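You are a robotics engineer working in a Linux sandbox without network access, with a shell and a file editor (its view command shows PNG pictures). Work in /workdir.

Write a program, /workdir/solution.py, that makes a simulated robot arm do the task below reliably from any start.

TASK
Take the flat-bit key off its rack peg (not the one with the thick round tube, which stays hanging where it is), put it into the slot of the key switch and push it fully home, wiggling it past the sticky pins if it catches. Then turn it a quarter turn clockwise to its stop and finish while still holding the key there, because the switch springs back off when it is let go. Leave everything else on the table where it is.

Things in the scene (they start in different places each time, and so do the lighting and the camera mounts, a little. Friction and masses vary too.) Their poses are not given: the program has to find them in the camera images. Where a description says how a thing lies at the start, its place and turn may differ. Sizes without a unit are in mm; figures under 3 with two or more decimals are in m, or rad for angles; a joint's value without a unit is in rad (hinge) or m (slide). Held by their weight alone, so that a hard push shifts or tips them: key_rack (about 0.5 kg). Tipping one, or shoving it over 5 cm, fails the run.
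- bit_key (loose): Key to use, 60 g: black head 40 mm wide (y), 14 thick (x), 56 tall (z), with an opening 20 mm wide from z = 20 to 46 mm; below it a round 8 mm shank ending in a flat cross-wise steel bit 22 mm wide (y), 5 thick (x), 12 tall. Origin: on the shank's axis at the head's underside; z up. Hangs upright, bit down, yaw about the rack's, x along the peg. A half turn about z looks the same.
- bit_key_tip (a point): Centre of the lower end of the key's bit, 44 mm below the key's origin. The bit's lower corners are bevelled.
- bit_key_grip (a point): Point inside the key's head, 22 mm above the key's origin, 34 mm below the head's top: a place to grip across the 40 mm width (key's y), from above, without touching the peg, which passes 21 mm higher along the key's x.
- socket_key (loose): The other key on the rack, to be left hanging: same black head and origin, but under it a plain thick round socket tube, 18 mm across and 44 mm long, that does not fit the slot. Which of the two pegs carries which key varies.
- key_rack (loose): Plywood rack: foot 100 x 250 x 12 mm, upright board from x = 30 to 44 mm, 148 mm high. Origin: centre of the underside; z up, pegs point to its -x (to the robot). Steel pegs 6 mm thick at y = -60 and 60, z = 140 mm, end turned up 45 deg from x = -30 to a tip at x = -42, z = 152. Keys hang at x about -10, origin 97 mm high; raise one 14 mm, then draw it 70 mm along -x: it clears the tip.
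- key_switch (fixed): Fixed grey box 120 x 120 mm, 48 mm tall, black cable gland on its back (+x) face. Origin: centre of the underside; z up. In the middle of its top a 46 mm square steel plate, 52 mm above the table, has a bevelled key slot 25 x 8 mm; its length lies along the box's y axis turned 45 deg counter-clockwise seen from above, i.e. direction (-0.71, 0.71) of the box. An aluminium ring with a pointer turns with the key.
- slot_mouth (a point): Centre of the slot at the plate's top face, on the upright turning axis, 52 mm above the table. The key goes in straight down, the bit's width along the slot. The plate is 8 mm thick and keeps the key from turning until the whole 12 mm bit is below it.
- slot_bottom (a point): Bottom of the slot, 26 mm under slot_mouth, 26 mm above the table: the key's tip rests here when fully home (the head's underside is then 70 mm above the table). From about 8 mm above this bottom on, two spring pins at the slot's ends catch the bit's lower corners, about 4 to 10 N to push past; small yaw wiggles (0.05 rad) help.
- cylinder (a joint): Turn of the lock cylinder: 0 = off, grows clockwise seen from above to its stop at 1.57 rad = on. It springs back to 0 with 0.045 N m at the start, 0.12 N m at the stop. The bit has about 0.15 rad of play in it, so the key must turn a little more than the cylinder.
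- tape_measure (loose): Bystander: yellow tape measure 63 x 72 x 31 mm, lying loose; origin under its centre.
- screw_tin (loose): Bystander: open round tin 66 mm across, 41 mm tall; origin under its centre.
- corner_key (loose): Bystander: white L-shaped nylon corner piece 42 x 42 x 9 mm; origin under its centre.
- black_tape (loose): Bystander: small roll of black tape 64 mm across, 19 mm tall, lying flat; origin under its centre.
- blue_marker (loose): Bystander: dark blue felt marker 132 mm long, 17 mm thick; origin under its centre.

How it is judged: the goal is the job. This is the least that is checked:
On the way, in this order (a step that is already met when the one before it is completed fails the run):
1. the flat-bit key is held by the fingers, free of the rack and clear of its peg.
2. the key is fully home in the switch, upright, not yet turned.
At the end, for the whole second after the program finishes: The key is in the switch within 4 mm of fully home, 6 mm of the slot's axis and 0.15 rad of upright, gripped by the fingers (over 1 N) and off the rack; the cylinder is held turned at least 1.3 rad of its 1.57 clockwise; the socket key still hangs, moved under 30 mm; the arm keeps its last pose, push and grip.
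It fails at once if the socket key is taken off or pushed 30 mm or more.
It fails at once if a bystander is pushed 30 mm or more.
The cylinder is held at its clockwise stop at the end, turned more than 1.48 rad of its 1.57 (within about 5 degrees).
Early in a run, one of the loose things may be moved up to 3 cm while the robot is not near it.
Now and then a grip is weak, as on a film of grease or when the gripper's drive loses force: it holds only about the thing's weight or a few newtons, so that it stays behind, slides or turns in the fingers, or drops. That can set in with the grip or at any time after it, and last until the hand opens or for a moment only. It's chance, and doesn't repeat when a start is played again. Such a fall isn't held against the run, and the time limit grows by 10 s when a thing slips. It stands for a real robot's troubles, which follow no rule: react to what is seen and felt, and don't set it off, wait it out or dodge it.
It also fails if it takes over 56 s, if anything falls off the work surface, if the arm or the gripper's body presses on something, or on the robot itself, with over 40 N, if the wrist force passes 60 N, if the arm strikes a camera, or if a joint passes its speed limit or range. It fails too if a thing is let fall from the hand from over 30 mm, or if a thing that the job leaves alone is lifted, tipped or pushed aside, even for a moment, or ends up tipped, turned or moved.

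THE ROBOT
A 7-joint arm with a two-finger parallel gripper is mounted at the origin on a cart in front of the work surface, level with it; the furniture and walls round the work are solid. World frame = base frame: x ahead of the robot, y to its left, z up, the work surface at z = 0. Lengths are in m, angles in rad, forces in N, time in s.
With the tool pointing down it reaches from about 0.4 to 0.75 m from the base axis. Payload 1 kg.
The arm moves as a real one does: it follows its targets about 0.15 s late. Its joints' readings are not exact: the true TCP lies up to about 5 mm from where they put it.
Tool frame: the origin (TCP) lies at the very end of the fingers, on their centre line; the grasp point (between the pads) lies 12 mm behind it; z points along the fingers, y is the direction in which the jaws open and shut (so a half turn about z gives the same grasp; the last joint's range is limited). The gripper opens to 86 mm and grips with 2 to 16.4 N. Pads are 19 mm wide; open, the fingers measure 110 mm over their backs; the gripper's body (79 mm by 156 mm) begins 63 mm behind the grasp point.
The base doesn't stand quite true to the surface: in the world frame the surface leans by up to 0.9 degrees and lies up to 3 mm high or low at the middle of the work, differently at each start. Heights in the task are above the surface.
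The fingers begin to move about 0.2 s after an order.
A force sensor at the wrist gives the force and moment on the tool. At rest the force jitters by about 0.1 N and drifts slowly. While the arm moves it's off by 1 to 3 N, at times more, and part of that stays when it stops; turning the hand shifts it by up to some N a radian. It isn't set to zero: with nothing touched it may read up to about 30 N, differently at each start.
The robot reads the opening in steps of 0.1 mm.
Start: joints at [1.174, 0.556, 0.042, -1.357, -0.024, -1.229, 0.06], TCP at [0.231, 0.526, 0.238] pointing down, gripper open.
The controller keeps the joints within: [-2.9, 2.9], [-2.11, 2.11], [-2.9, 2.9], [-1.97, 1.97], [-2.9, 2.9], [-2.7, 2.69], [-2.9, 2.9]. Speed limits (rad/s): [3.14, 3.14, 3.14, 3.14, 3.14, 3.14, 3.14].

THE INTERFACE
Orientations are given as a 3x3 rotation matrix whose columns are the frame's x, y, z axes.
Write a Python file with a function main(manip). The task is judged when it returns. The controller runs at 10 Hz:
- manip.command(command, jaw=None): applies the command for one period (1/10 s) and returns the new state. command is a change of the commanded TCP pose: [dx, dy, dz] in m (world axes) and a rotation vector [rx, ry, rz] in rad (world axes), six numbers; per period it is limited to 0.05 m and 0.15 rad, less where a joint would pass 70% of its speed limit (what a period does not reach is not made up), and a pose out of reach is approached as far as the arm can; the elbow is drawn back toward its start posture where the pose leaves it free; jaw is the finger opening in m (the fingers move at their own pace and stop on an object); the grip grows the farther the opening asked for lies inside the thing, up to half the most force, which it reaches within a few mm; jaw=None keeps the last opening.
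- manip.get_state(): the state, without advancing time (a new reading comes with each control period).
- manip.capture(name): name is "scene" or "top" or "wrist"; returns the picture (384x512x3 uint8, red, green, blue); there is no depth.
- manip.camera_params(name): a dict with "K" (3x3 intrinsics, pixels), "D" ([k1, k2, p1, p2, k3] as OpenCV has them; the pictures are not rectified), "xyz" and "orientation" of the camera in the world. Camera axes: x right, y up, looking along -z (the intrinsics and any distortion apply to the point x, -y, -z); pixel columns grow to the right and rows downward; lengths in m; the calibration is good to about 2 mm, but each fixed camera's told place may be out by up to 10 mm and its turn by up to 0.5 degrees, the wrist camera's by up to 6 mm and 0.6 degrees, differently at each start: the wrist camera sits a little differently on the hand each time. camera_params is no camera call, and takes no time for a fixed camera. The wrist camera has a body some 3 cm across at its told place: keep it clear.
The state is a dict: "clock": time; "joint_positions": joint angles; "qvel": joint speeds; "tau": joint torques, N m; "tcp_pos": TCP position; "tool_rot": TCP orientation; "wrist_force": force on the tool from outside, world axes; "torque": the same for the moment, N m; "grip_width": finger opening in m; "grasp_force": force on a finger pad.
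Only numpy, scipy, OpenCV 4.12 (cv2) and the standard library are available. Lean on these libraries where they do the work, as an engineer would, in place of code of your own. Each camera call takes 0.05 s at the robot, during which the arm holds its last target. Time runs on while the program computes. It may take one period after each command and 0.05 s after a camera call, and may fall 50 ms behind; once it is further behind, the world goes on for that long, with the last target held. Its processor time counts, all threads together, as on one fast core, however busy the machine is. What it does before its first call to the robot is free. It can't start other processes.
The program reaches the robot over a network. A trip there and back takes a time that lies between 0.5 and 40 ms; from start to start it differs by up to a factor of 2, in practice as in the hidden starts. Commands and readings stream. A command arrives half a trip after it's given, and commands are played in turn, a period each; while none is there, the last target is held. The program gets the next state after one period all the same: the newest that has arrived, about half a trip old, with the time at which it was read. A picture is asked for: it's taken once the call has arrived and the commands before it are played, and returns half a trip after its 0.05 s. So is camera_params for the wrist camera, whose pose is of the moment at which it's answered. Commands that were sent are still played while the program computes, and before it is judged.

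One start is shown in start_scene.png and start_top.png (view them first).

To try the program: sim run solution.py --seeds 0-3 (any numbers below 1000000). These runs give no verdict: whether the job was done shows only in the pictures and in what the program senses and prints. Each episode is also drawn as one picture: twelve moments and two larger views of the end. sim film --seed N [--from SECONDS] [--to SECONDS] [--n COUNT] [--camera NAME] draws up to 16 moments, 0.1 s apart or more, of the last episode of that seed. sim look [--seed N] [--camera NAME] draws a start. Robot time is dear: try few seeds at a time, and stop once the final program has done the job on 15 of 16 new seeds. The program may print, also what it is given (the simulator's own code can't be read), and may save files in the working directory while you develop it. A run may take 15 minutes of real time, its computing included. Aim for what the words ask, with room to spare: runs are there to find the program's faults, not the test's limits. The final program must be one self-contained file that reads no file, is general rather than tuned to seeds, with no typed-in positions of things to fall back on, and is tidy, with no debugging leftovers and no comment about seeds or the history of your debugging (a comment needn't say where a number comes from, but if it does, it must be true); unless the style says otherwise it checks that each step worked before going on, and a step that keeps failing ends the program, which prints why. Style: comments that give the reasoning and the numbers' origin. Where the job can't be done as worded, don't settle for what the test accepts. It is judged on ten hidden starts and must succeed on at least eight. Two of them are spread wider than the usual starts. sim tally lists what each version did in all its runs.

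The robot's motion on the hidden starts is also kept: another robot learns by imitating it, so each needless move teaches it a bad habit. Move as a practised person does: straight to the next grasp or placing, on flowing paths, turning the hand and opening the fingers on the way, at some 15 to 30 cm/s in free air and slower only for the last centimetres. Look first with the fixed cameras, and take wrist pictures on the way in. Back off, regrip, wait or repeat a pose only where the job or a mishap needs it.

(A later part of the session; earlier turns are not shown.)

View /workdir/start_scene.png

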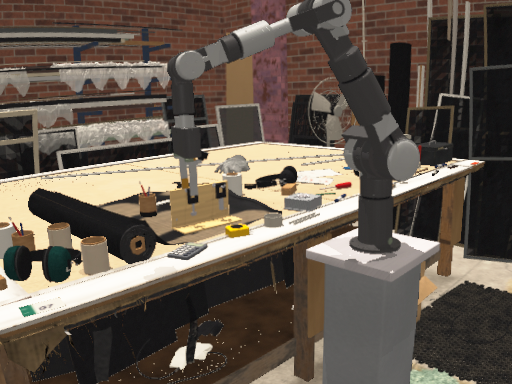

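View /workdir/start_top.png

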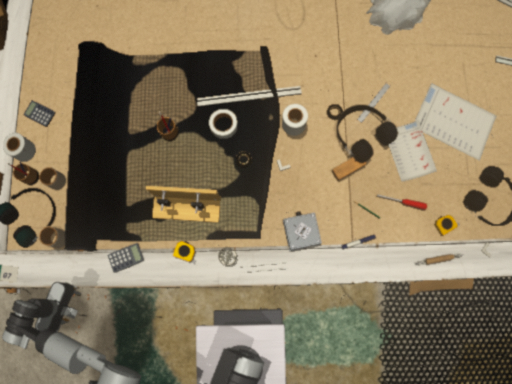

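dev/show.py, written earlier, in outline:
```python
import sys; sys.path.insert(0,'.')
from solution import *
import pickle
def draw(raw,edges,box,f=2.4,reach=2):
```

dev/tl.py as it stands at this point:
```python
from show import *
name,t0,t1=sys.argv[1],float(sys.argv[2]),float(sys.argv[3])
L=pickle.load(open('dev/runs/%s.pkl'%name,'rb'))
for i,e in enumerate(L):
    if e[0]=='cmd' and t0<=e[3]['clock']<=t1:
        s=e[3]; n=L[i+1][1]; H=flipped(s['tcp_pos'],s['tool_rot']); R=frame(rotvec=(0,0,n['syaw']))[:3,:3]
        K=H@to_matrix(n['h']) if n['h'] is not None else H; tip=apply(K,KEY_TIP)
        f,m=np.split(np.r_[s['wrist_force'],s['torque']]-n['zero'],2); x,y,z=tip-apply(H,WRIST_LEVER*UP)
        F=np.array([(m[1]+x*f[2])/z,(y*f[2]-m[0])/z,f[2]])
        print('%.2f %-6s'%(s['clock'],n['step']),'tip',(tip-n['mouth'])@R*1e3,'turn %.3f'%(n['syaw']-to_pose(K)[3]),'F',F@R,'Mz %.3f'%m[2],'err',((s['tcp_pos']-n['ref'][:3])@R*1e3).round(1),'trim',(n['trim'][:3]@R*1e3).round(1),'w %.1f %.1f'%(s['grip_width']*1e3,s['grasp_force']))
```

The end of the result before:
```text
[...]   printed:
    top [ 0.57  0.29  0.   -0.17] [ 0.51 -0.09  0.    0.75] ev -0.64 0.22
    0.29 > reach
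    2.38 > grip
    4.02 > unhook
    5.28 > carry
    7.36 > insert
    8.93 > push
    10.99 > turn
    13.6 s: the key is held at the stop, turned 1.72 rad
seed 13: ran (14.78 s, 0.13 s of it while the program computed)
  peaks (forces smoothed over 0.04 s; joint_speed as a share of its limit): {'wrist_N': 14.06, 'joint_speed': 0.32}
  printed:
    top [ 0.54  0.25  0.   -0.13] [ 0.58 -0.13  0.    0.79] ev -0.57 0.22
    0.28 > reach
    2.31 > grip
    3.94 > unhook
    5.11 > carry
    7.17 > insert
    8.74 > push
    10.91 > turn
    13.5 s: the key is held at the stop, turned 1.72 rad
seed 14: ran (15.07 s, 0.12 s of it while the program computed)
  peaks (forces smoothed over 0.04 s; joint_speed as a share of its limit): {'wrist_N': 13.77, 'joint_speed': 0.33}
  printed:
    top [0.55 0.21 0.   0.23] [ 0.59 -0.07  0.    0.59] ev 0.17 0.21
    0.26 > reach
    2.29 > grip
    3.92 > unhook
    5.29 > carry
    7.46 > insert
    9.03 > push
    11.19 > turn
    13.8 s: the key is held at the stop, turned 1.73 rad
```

```bash
cd /workdir; cat > dev/summ.py <<'E'
from show import *
for name in sys.argv[1:]:
    L=pickle.load(open('dev/runs/%s.pkl'%name,'rb')); rows=[]
    for i,e in enumerate(L):
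      if e[0]=='cmd':
        s=e[3]; n=L[i+1][1]; H=flipped(s['tcp_pos'],s['tool_rot']); R=frame(rotvec=(0,0,n['syaw']))[:3,:3]
        K=H@to_matrix(n['h']) if n['h'] is not None else H; tip=apply(K,KEY_TIP)
        f,m=np.split(np.r_[s['wrist_force'],s['torque']]-n['zero'],2); x,y,z=(tip if n['step']!='unhook' else H[:3,3]+.035*UP)-apply(H,WRIST_LEVER*UP)
        F=np.array([(m[1]+x*f[2])/z,(y*f[2]-m[0])/z,f[2]])
        rows.append((n['step'],(tip-n['mouth'])@R*1e3,F@R,H[:3,3],s,K,n))
    P=[r for r in rows if r[0]=='push']; U=[r for r in rows if r[0]=='unhook']
    at=lambda d:min(P,key=lambda r:abs(r[1][2]+d))[1][:2]
    pre=[r[2][2] for r in P if r[1][2]>-15]
    v=np.linalg.norm(np.diff([r[3] for r in rows],axis=0),axis=1)/np.diff([r[4]['clock'] for r in rows])
    S=shots(name); h=[s['held'] for s in S if 'held' in s]
    print(name,'entry',at(0),'keyway',at(9),'Fpre %.1f'%max(pre),'home',P[-1][1],'| unhook Fz %.1f %.1f lat %.1f'%(min(r[2][2] for r in U),max(r[2][2] for r in U),max(np.hypot(*r[2][:2]) for r in U)),'rise',np.array([U[-6][3][2]-U[0][3][2],U[-1][3][2]-U[0][3][2]])*1e3,'held',h[0][[0,2]]*1e3,'lean %.3f'%np.arccos(rows[-1][5][2,2]),'vmax %.2f'%v.max(),'minsq %.1f'%min(r[4]['grasp_force'] for r in rows if r[0] not in('reach','grip')))
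E
python3 dev/summ.py d_6 d_1 d_8 d_9 d_10 d_12 d_13 d_14; grep -h "rack\|top" dev/runs/d_{8,9,14}.txt; python3 dev/tl.py d_12 3 11 | cut -c1-140
```

```text
d_6 entry [0.54 0.88] keyway [0.47 0.83] Fpre 0.7 home [  0.62  -0.25 -26.42] | unhook Fz -2.2 -0.0 lat 0.5 rise [17.86 16.92] held [  0.55 -10.91] lean 0.009 vmax 0.29 minsq 8.2
d_1 entry [-0.95 -0.44] keyway [0.56 0.83] Fpre 0.6 home [  0.3   -0.44 -26.71] | unhook Fz -2.4 3.5 lat 1.2 rise [14.56 17.09] held [ -0.35 -12.7 ] lean 0.011 vmax 0.28 minsq 8.2
d_8 entry [0.99 0.93] keyway [0.92 0.91] Fpre 13.3 home [  0.48   0.35 -26.85] | unhook Fz -2.3 2.8 lat 1.0 rise [15.6  16.86] held [ -0.01 -10.9 ] lean 0.010 vmax 0.29 minsq 8.2
d_9 entry [0.78 1.38] keyway [0.64 1.28] Fpre 2.2 home [  0.65   0.13 -25.93] | unhook Fz -2.1 2.9 lat 1.0 rise [15.5  16.86] held [ 0.31 -8.39] lean 0.014 vmax 0.29 minsq 8.2
d_10 entry [-0.27  0.84] keyway [-0.39  0.98] Fpre 0.4 home [ -0.36  -0.15 -27.26] | unhook Fz -2.5 2.5 lat 1.0 rise [16.68 16.8 ] held [ -0.02 -11.27] lean 0.009 vmax 0.28 minsq 8.2
d_12 entry [0.15 0.48] keyway [0.09 0.43] Fpre 0.5 home [  0.29  -0.64 -26.61] | unhook Fz -3.3 3.5 lat 1.2 rise [15.74 16.15] held [  0.3  -11.06] lean 0.006 vmax 0.28 minsq 8.2
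d_13 entry [0.16 0.9 ] keyway [0.12 0.9 ] Fpre 0.1 home [  0.7    0.28 -28.23] | unhook Fz -2.2 0.6 lat 0.5 rise [13.17 16.87] held [ -0.4  -11.05] lean 0.017 vmax 0.28 minsq 8.2
d_14 entry [0.47 1.53] keyway [0.14 1.23] Fpre 0.3 home [  0.26  -0.17 -26.66] | unhook Fz -2.2 4.1 lat 1.3 rise [17.56 16.42] held [ -0.45 -12.85] lean 0.008 vmax 0.28 minsq 8.2
    top [0.68 0.14 0.   0.14] [ 0.49 -0.09  0.    0.63] ev 0.04 0.19
       2.27 rack True 0.88 [672.57 143.07  -2.6  167.35] key [655.78 201.08 106.69 158.46] ev 0.50 0.03
       3.24 rack True 0.79 [673.14 141.58  -4.01 163.71] key [656.24 200.68 104.95 156.16] ev 1.90 0.02
    14.1 s: the key is held at the stop, turned 1.73 rad
    top [0.7  0.06 0.   0.16] [ 0.63 -0.16  0.    0.67] ev 0.16 0.2
       2.48 rack True 0.92 [684.33  48.77  -6.24 162.6 ] key [666.62 107.35 102.49 159.02] ev 0.91 0.04
       3.45 rack True 0.86 [683.98  48.72  -7.14 160.66] key [666.03 107.59 101.43 165.74] ev 1.72 0.02
    13.7 s: the key is held at the stop, turned 1.72 rad
    top [0.55 0.21 0.   0.23] [ 0.59 -0.07  0.    0.59] ev 0.17 0.21
       1.79 rack True 0.91 [559.27 198.27  -6.69 211.83] key [536.58 255.29 101.84 216.2 ] ev 1.25 0.04
       2.86 rack True 0.9 [559.99 197.49  -3.76 208.28] key [537.79 254.81 105.09 206.08] ev 2.52 0.02
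    13.8 s: the key is held at the stop, turned 1.73 rad
3.05 grip   tip [246.53 204.32  54.79] turn 0.925 F [-1.3   0.65 -0.79] Mz 0.816 err [ 0.6  1.8 12.3] trim [-1.2  1.5 -5.4] w 64.0 0.0
3.15 grip   tip [247.72 203.07  48.77] turn 0.926 F [-1.12  0.51  0.57] Mz 0.817 err [ 1.6  0.9 17.3] trim [-1.2  1.1 -5.4] w 64.0 0.0
3.25 grip   tip [246.11 203.07  37.35] turn 0.929 F [-1.19  0.58 -0.46] Mz 0.831 err [ 0.   1.2 15.7] trim [-1.5  1.1 -5.4] w 64.0 0.0
3.35 grip   tip [245.47 202.67  26.78] turn 0.934 F [-1.11  0.62  0.11] Mz 0.827 err [-0.7  1.1 12.6] trim [-1.5  0.9 -5.4] w 64.0 0.0
3.45 grip   tip [245.25 202.1   18.29] turn 0.938 F [-1.13  0.64  0.03] Mz 0.823 err [-0.9  0.7  8. ] trim [-1.2  0.8 -5.3] w 64.0 0.0
3.55 grip   tip [245.32 201.65  12.8 ] turn 0.942 F [-1.22  0.54 -0.28] Mz 0.842 err [-0.9  0.3  3.9] trim [-1.   0.8 -5.2] w 64.0 0.0
3.65 grip   tip [245.79 201.29  -1.58] turn 0.944 F [-1.13  0.59  0.37] Mz 0.840 err [-0.5 -0.   1.6] trim [-0.8  0.8 -5.4] w 64.0 0.0
3.75 grip   tip [246.29 201.1   -2.49] turn 0.945 F [-1.17  0.53 -0.22] Mz 0.836 err [-0.  -0.2  0.7] trim [-0.7  0.8 -5.7] w 64.0 0.0
3.85 grip   tip [246.06 201.32  -3.65] turn 0.946 F [-1.18  0.55 -0.48] Mz 0.830 err [-0.2 -0.  -0.4] trim [-0.8  0.9 -5.8] w 55.3 0.0
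3.95 grip   tip [245.86 201.43  -4.52] turn 0.946 F [-0.99  0.58  1.7 ] Mz 0.837 err [-0.3  0.1 -1.3] trim [-0.7  0.8 -5.4] w 40.0 8.2
4.12 unhook tip [245.99 200.77  -3.68] turn 0.949 F [-0.53  0.44  3.53] Mz -0.002 err [-0.3 -0.  -2.1] trim [-0.5  0.8 -4.9] w 40.0 8.2
4.22 unhook tip [245.99 200.82  -3.58] turn 0.950 F [ 0.   -0.04 -0.16] Mz -0.007 err [-0.3  0.  -4. ] trim [-0.4  0.8 -4.5] w 40.0 8.2
4.32 unhook tip [245.54 201.24  -2.67] turn 0.950 F [-0.16 -0.05 -3.29] Mz 0.003 err [-0.7  0.4 -6.7] trim [-0.4  0.8 -4.2] w 40.0 8.2
4.42 unhook tip [246.06 200.95   1.71] turn 0.950 F [ 0.1  -0.08 -2.26] Mz 0.001 err [-0.2  0.2 -6.2] trim [-0.1  0.6 -3.9] w 40.0 8.2
4.52 unhook tip [244.97 201.05   5.85] turn 0.950 F [ 0.03 -0.21 -2.03] Mz 0.010 err [-0.8 -0.2 -5. ] trim [-0.1  0.6 -3.9] w 40.0 8.2
4.62 unhook tip [244.35 201.34   9.39] turn 0.950 F [-0.05 -0.19 -2.15] Mz -0.001 err [-0.4 -1.2 -2.7] trim [ 0.4  0.5 -4.1] w 40.0 8.2
4.72 unhook tip [245.1  201.93  12.06] turn 0.950 F [-0.11 -0.14 -2.55] Mz -0.008 err [ 2.1 -3.3 -0.3] trim [ 0.9  0.4 -4.1] w 40.0 8.2
4.88 unhook tip [246.38 203.11  15.51] turn 0.952 F [ 0.2  -0.08 -1.73] Mz 0.002 err [ 6.2 -6.3  3.2] trim [ 0.8  0.4 -4.4] w 40.0 8.2
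4.98 unhook tip [242.17 204.22  14.23] turn 0.956 F [-0.03 -0.28 -2.59] Mz -0.010 err [  6.4 -11.1   1.9] trim [ 0.2  0.7 -5.4] w 40.0 8.2
5.08 unhook tip [237.98 209.71  13.33] turn 0.955 F [-0.04 -0.26 -2.8 ] Mz 0.006 err [  8.  -13.5   1.1] trim [ 0.5  1.2 -5.7] w 40.0 8.2
5.18 unhook tip [233.43 218.72  12.65] turn 0.951 F [ 0.06 -0.1  -2.4 ] Mz 0.001 err [ 10.  -13.7   0.4] trim [ 0.7  1.5 -5.7] w 40.0 8.2
5.28 unhook tip [228.23 228.76  12.48] turn 0.946 F [-0.01 -0.13 -1.98] Mz -0.014 err [ 11.5 -13.    0.3] trim [ 0.6  1.3 -5.7] w 40.0 8.2
5.38 carry  tip [222.56 239.58  12.36] turn 0.941 F [ 0.07 -0.04 -2.39] Mz -0.011 err [13.  -7.9 -0. ] trim [ 0.3  1.  -5.8] w 40.0 8.2
5.48 carry  tip [216.09 247.94  12.45] turn 0.934 F [ 0.06  0.12 -2.14] Mz -0.021 err [15.2  1.5 -0.7] trim [-0.3  0.3 -5.8] w 40.0 8.2
5.58 carry  tip [207.71 249.68  12.94] turn 0.918 F [ 0.07 -0.06 -2.94] Mz -0.035 err [18.4 13.3 -1.8] trim [-0.4 -0.1 -5.9] w 40.0 8.2
5.68 carry  tip [197.07 244.52  14.27] turn 0.888 F [ 0.19  0.37 -3.8 ] Mz -0.051 err [21.4 24.1 -2.6] trim [-0.4 -0.2 -5.9] w 40.0 8.2
5.78 carry  tip [183.12 227.86  16.71] turn 0.843 F [ 0.04 -0.28 -1.15] Mz -0.089 err [22.3 26.3 -2.5] trim [-0.4 -0.2 -6. ] w 40.0 8.2
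5.88 carry  tip [169.15 210.99  18.93] turn 0.782 F [ 0.09 -0.16 -1.38] Mz -0.137 err [23.2 28.1 -2.7] trim [-0.4 -0.2 -6.1] w 40.0 8.2
5.98 carry  tip [154.54 192.43  21.3 ] turn 0.716 F [ 0.15 -0.29 -2.35] Mz -0.175 err [23.4 28.2 -2.7] trim [-0.5 -0.1 -6.1] w 40.0 8.2
6.08 carry  tip [139.5  173.55  23.69] turn 0.649 F [ 0.21 -0.34 -1.52] Mz -0.234 err [23.3 28.  -2.7] trim [-0.5 -0.  -6.2] w 40.0 8.2
6.18 carry  tip [124.74 155.07  26.02] turn 0.580 F [ 0.24 -0.33 -1.31] Mz -0.275 err [23.4 28.2 -2.7] trim [-0.5  0.  -6.3] w 40.0 8.2
6.28 carry  tip [110.16 136.17  28.35] turn 0.512 F [ 0.23 -0.39 -1.42] Mz -0.324 err [23.6 28.  -2.8] trim [-0.6  0.1 -6.4] w 40.0 8.2
6.38 carry  tip [ 96.07 117.11  30.7 ] turn 0.443 F [ 0.35 -0.49 -3.25] Mz -0.391 err [24.2 27.5 -2.8] trim [-0.6  0.2 -6.5] w 40.0 8.2
6.48 carry  tip [81.02 98.63 32.99] turn 0.375 F [ 0.3  -0.55 -1.98] Mz -0.430 err [23.4 26.9 -2.8] trim [-0.8  0.3 -6.6] w 40.0 8.2
6.58 carry  tip [66.2  80.61 35.1 ] turn 0.308 F [ 0.43 -0.59 -2.67] Mz -0.471 err [21.5 25.  -2.8] trim [-0.9  0.4 -6.7] w 40.0 8.2
6.68 carry  tip [50.58 65.31 36.07] turn 0.247 F [ 0.41 -0.62 -0.91] Mz -0.501 err [16.8 23.1 -3.5] trim [-0.9  0.5 -6.7] w 40.0 8.2
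6.78 carry  tip [36.83 52.26 36.81] turn 0.194 F [ 0.28 -0.59 -1.71] Mz -0.543 err [11.7 20.4 -4.1] trim [-0.8  0.4 -6.6] w 40.0 8.2
6.96 carry  tip [34.82 39.22 42.  ] turn 0.139 F [ 0.23 -0.73 -1.93] Mz -0.603 err [ 4.9 11.3 -2.5] trim [-0.3  0.  -6.3] w 40.0 8.2
7.06 carry  tip [32.4  34.73 42.99] turn 0.109 F [ 0.77 -0.43 -3.43] Mz -0.599 err [ 8.3 13.3 -2.1] trim [ 0.2 -0.5 -6. ] w 40.0 8.2
7.16 carry  tip [25.92 26.31 44.76] turn 0.086 F [ 0.55 -0.76 -2.21] Mz -0.613 err [ 7.6 10.6 -0.5] trim [ 0.5 -0.8 -5.9] w 40.0 8.2
7.26 carry  tip [20.92 19.98 45.98] turn 0.064 F [ 0.58 -0.63 -1.88] Mz -0.629 err [8.5 9.6 0.7] trim [ 0.8 -1.  -6. ] w 40.0 8.2
7.36 carry  tip [15.62 14.01 46.89] turn 0.045 F [ 0.63 -0.63 -1.22] Mz -0.644 err [8.6 8.3 1.8] trim [ 1.  -1.2 -6.2] w 40.0 8.2
7.46 insert tip [10.45  8.73 47.62] turn 0.029 F [ 0.61 -0.64 -1.28] Mz -0.647 err [7.5 6.5 3. ] trim [ 1.  -1.2 -6.7] w 40.0 8.2
7.56 insert tip [ 6.85  3.55 47.35] turn 0.015 F [ 0.63 -0.73 -2.24] Mz -0.675 err [6.  3.2 4.1] trim [ 0.9 -1.3 -7.4] w 40.0 8.2
7.66 insert tip [ 3.5   0.96 44.35] turn 0.006 F [ 0.56 -0.67 -1.83] Mz -0.664 err [3.5 1.  3.8] trim [ 0.4 -0.9 -7.9] w 40.0 8.2
7.76 insert tip [ 2.35  0.52 40.6 ] turn -0.002 F [ 0.53 -0.58 -1.79] Mz -0.670 err [2.5 0.3 3.6] trim [-0.  -0.7 -7.7] w 40.0 8.2
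7.86 insert tip [ 3.88 -1.21 37.52] turn -0.007 F [ 0.82 -0.54 -1.8 ] Mz -0.673 err [ 3.9 -1.3  4.5] trim [-0.6 -0.9 -7.2] w 40.0 8.2
7.96 insert tip [ 2.77 -4.35 34.92] turn -0.002 F [ 0.76 -0.79 -1.61] Mz -0.678 err [ 2.6 -4.2  5.9] trim [-1.7 -0.4 -7. ] w 40.0 8.2
8.06 insert tip [-0.63 -4.18 30.78] turn 0.004 F [ 0.55 -0.57 -2.22] Mz -0.666 err [-0.7 -4.1  5.8] trim [-2.  1. -7.] w 40.0 8.2
8.16 insert tip [-1.6  -2.17 26.21] turn 0.004 F [ 0.59 -0.6  -2.46] Mz -0.670 err [-1.6 -2.2  5. ] trim [-1.4  1.9 -6.9] w 40.0 8.2
8.32 insert tip [-0.68  1.59 20.21] turn 0.001 F [ 0.73 -0.45 -2.46] Mz -0.659 err [-0.8  0.5  2.9] trim [-0.9  2.1 -6.6] w 40.0 8.2
8.43 insert tip [-0.    1.32 18.16] turn -0.000 F [ 0.71 -0.64 -1.56] Mz -0.672 err [-0.2  0.4  4. ] trim [-0.8  1.8 -6.5] w 40.0 8.2
8.53 insert tip [ 0.2   1.83 14.93] turn -0.001 F [ 0.62 -0.59 -2.15] Mz -0.674 err [0. 1. 4.] trim [-0.9  1.7 -6.3] w 40.0 8.2
8.62 insert tip [ 0.14  1.66 11.88] turn -0.001 F [ 0.69 -0.58 -1.89] Mz -0.662 err [0.  0.9 4. ] trim [-0.9  1.4 -6. ] w 40.0 8.2
8.72 insert tip [0.06 1.4  8.95] turn -0.001 F [ 0.64 -0.58 -2.05] Mz -0.668 err [-0.1  0.8  3.8] trim [-0.8  1.2 -5.9] w 40.0 8.2
8.82 insert tip [0.01 1.11 6.29] turn -0.000 F [ 0.67 -0.6  -1.95] Mz -0.670 err [-0.1  0.6  3.1] trim [-0.8  1.1 -5.7] w 40.0 8.2
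8.93 insert tip [0.03 0.86 4.16] turn -0.000 F [ 0.66 -0.66 -2.12] Mz -0.666 err [-0.1  0.4  2.7] trim [-0.8  1.  -5.6] w 40.0 8.2
9.03 push   tip [0.08 0.61 2.39] turn -0.000 F [0.03 0.05 0.22] Mz -0.001 err [-0.   0.2  3. ] trim [-0.8  0.9 -5.6] w 40.0 8.2
9.12 push   tip [0.15 0.48 0.53] turn -0.000 F [0.   0.05 0.18] Mz -0.004 err [0.  0.1 3.1] trim [-0.8  0.9 -5.6] w 40.0 8.2
9.22 push   tip [ 0.1   0.5  -1.48] turn -0.000 F [0.08 0.08 0.29] Mz 0.004 err [-0.   0.1  3.1] trim [-0.8  0.9 -5.6] w 40.0 8.2
9.32 push   tip [ 0.09  0.47 -3.49] turn -0.000 F [-0.    0.07  0.29] Mz 0.008 err [-0.   0.1  3.1] trim [-0.8  0.9 -5.6] w 40.0 8.2
9.43 push   tip [ 0.07  0.46 -5.5 ] turn 0.000 F [ 0.03 -0.02 -0.22] Mz -0.003 err [-0.   0.   3.1] trim [-0.8  0.9 -5.6] w 40.0 8.2
9.53 push   tip [ 0.08  0.44 -7.49] turn 0.000 F [ 0.    0.1  -0.06] Mz -0.003 err [-0.   0.   3.1] trim [-0.8  0.9 -5.6] w 40.0 8.2
9.62 push   tip [ 0.09  0.43 -9.5 ] turn -0.000 F [0.03 0.09 0.47] Mz -0.003 err [-0.   0.   3.1] trim [-0.7  0.9 -5.6] w 40.0 8.2
9.72 push   tip [  0.11   0.42 -11.48] turn -0.000 F [0.06 0.05 0.07] Mz 0.002 err [0.  0.  3.1] trim [-0.7  0.9 -5.6] w 40.0 8.2
9.82 push   tip [  0.11   0.45 -13.51] turn -0.000 F [0.01 0.08 0.  ] Mz 0.004 err [0.  0.  3.1] trim [-0.7  0.9 -5.6] w 40.0 8.2
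9.93 push   tip [  0.12   0.43 -15.49] turn -0.000 F [ 0.04  0.06 -0.02] Mz -0.005 err [0.  0.  3.1] trim [-0.7  0.8 -5.6] w 40.0 8.2
10.03 push   tip [  0.13   0.42 -17.48] turn -0.000 F [ 0.03 -0.06  0.39] Mz 0.003 err [ 0.  -0.   3.1] trim [-0.8  0.8 -5.6] w 40.0 8.2
10.12 push   tip [  0.13  -0.05 -18.92] turn 0.000 F [0.   0.62 3.37] Mz -0.021 err [ 0.  -0.4  3.5] trim [-0.8  0.8 -5.6] w 40.0 8.2
10.22 push   tip [  0.33  -0.49 -19.87] turn -0.000 F [-0.66  0.83  6.39] Mz -0.008 err [ 0.2 -0.9  4. ] trim [-0.8  1.1 -5.6] w 40.0 8.2
10.32 push   tip [  0.24  -0.55 -21.62] turn 0.000 F [-0.44  0.74  5.94] Mz -0.010 err [ 0.2 -1.   3.3] trim [-0.8  1.1 -5.6] w 40.0 8.2
10.43 push   tip [  0.2   -0.27 -23.42] turn -0.000 F [-0.15  0.02  3.52] Mz 0.003 err [ 0.3 -0.9  2.5] trim [-0.8  1.1 -5.6] w 40.0 8.2
10.53 push   tip [  0.22  -0.24 -24.66] turn -0.000 F [-0.1  -0.25  4.21] Mz -0.006 err [ 0.3 -0.8  2.7] trim [-0.8  1.1 -5.6] w 40.0 8.2
10.62 push   tip [  0.22  -0.2  -25.89] turn -0.000 F [-0.15 -0.31  4.63] Mz -0.007 err [ 0.3 -0.8  2.8] trim [-0.8  1.1 -5.6] w 40.0 8.2
10.72 push   tip [  0.22  -0.23 -26.42] turn -0.000 F [-0.22  0.75 10.37] Mz -0.000 err [ 0.3 -0.8  3.5] trim [-0.8  1.1 -5.6] w 40.0 8.2
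10.82 push   tip [  0.28  -0.61 -26.57] turn -0.000 F [-0.38  1.74 15.24] Mz -0.003 err [ 0.4 -1.2  3.8] trim [-0.8  1.1 -5.6] w 40.0 8.2
10.93 push   tip [  0.29  -0.64 -26.61] turn -0.000 F [-0.59  2.12 16.96] Mz 0.010 err [ 0.4 -1.2  2. ] trim [-0.8  1.1 -5.6] w 40.0 8.2
```

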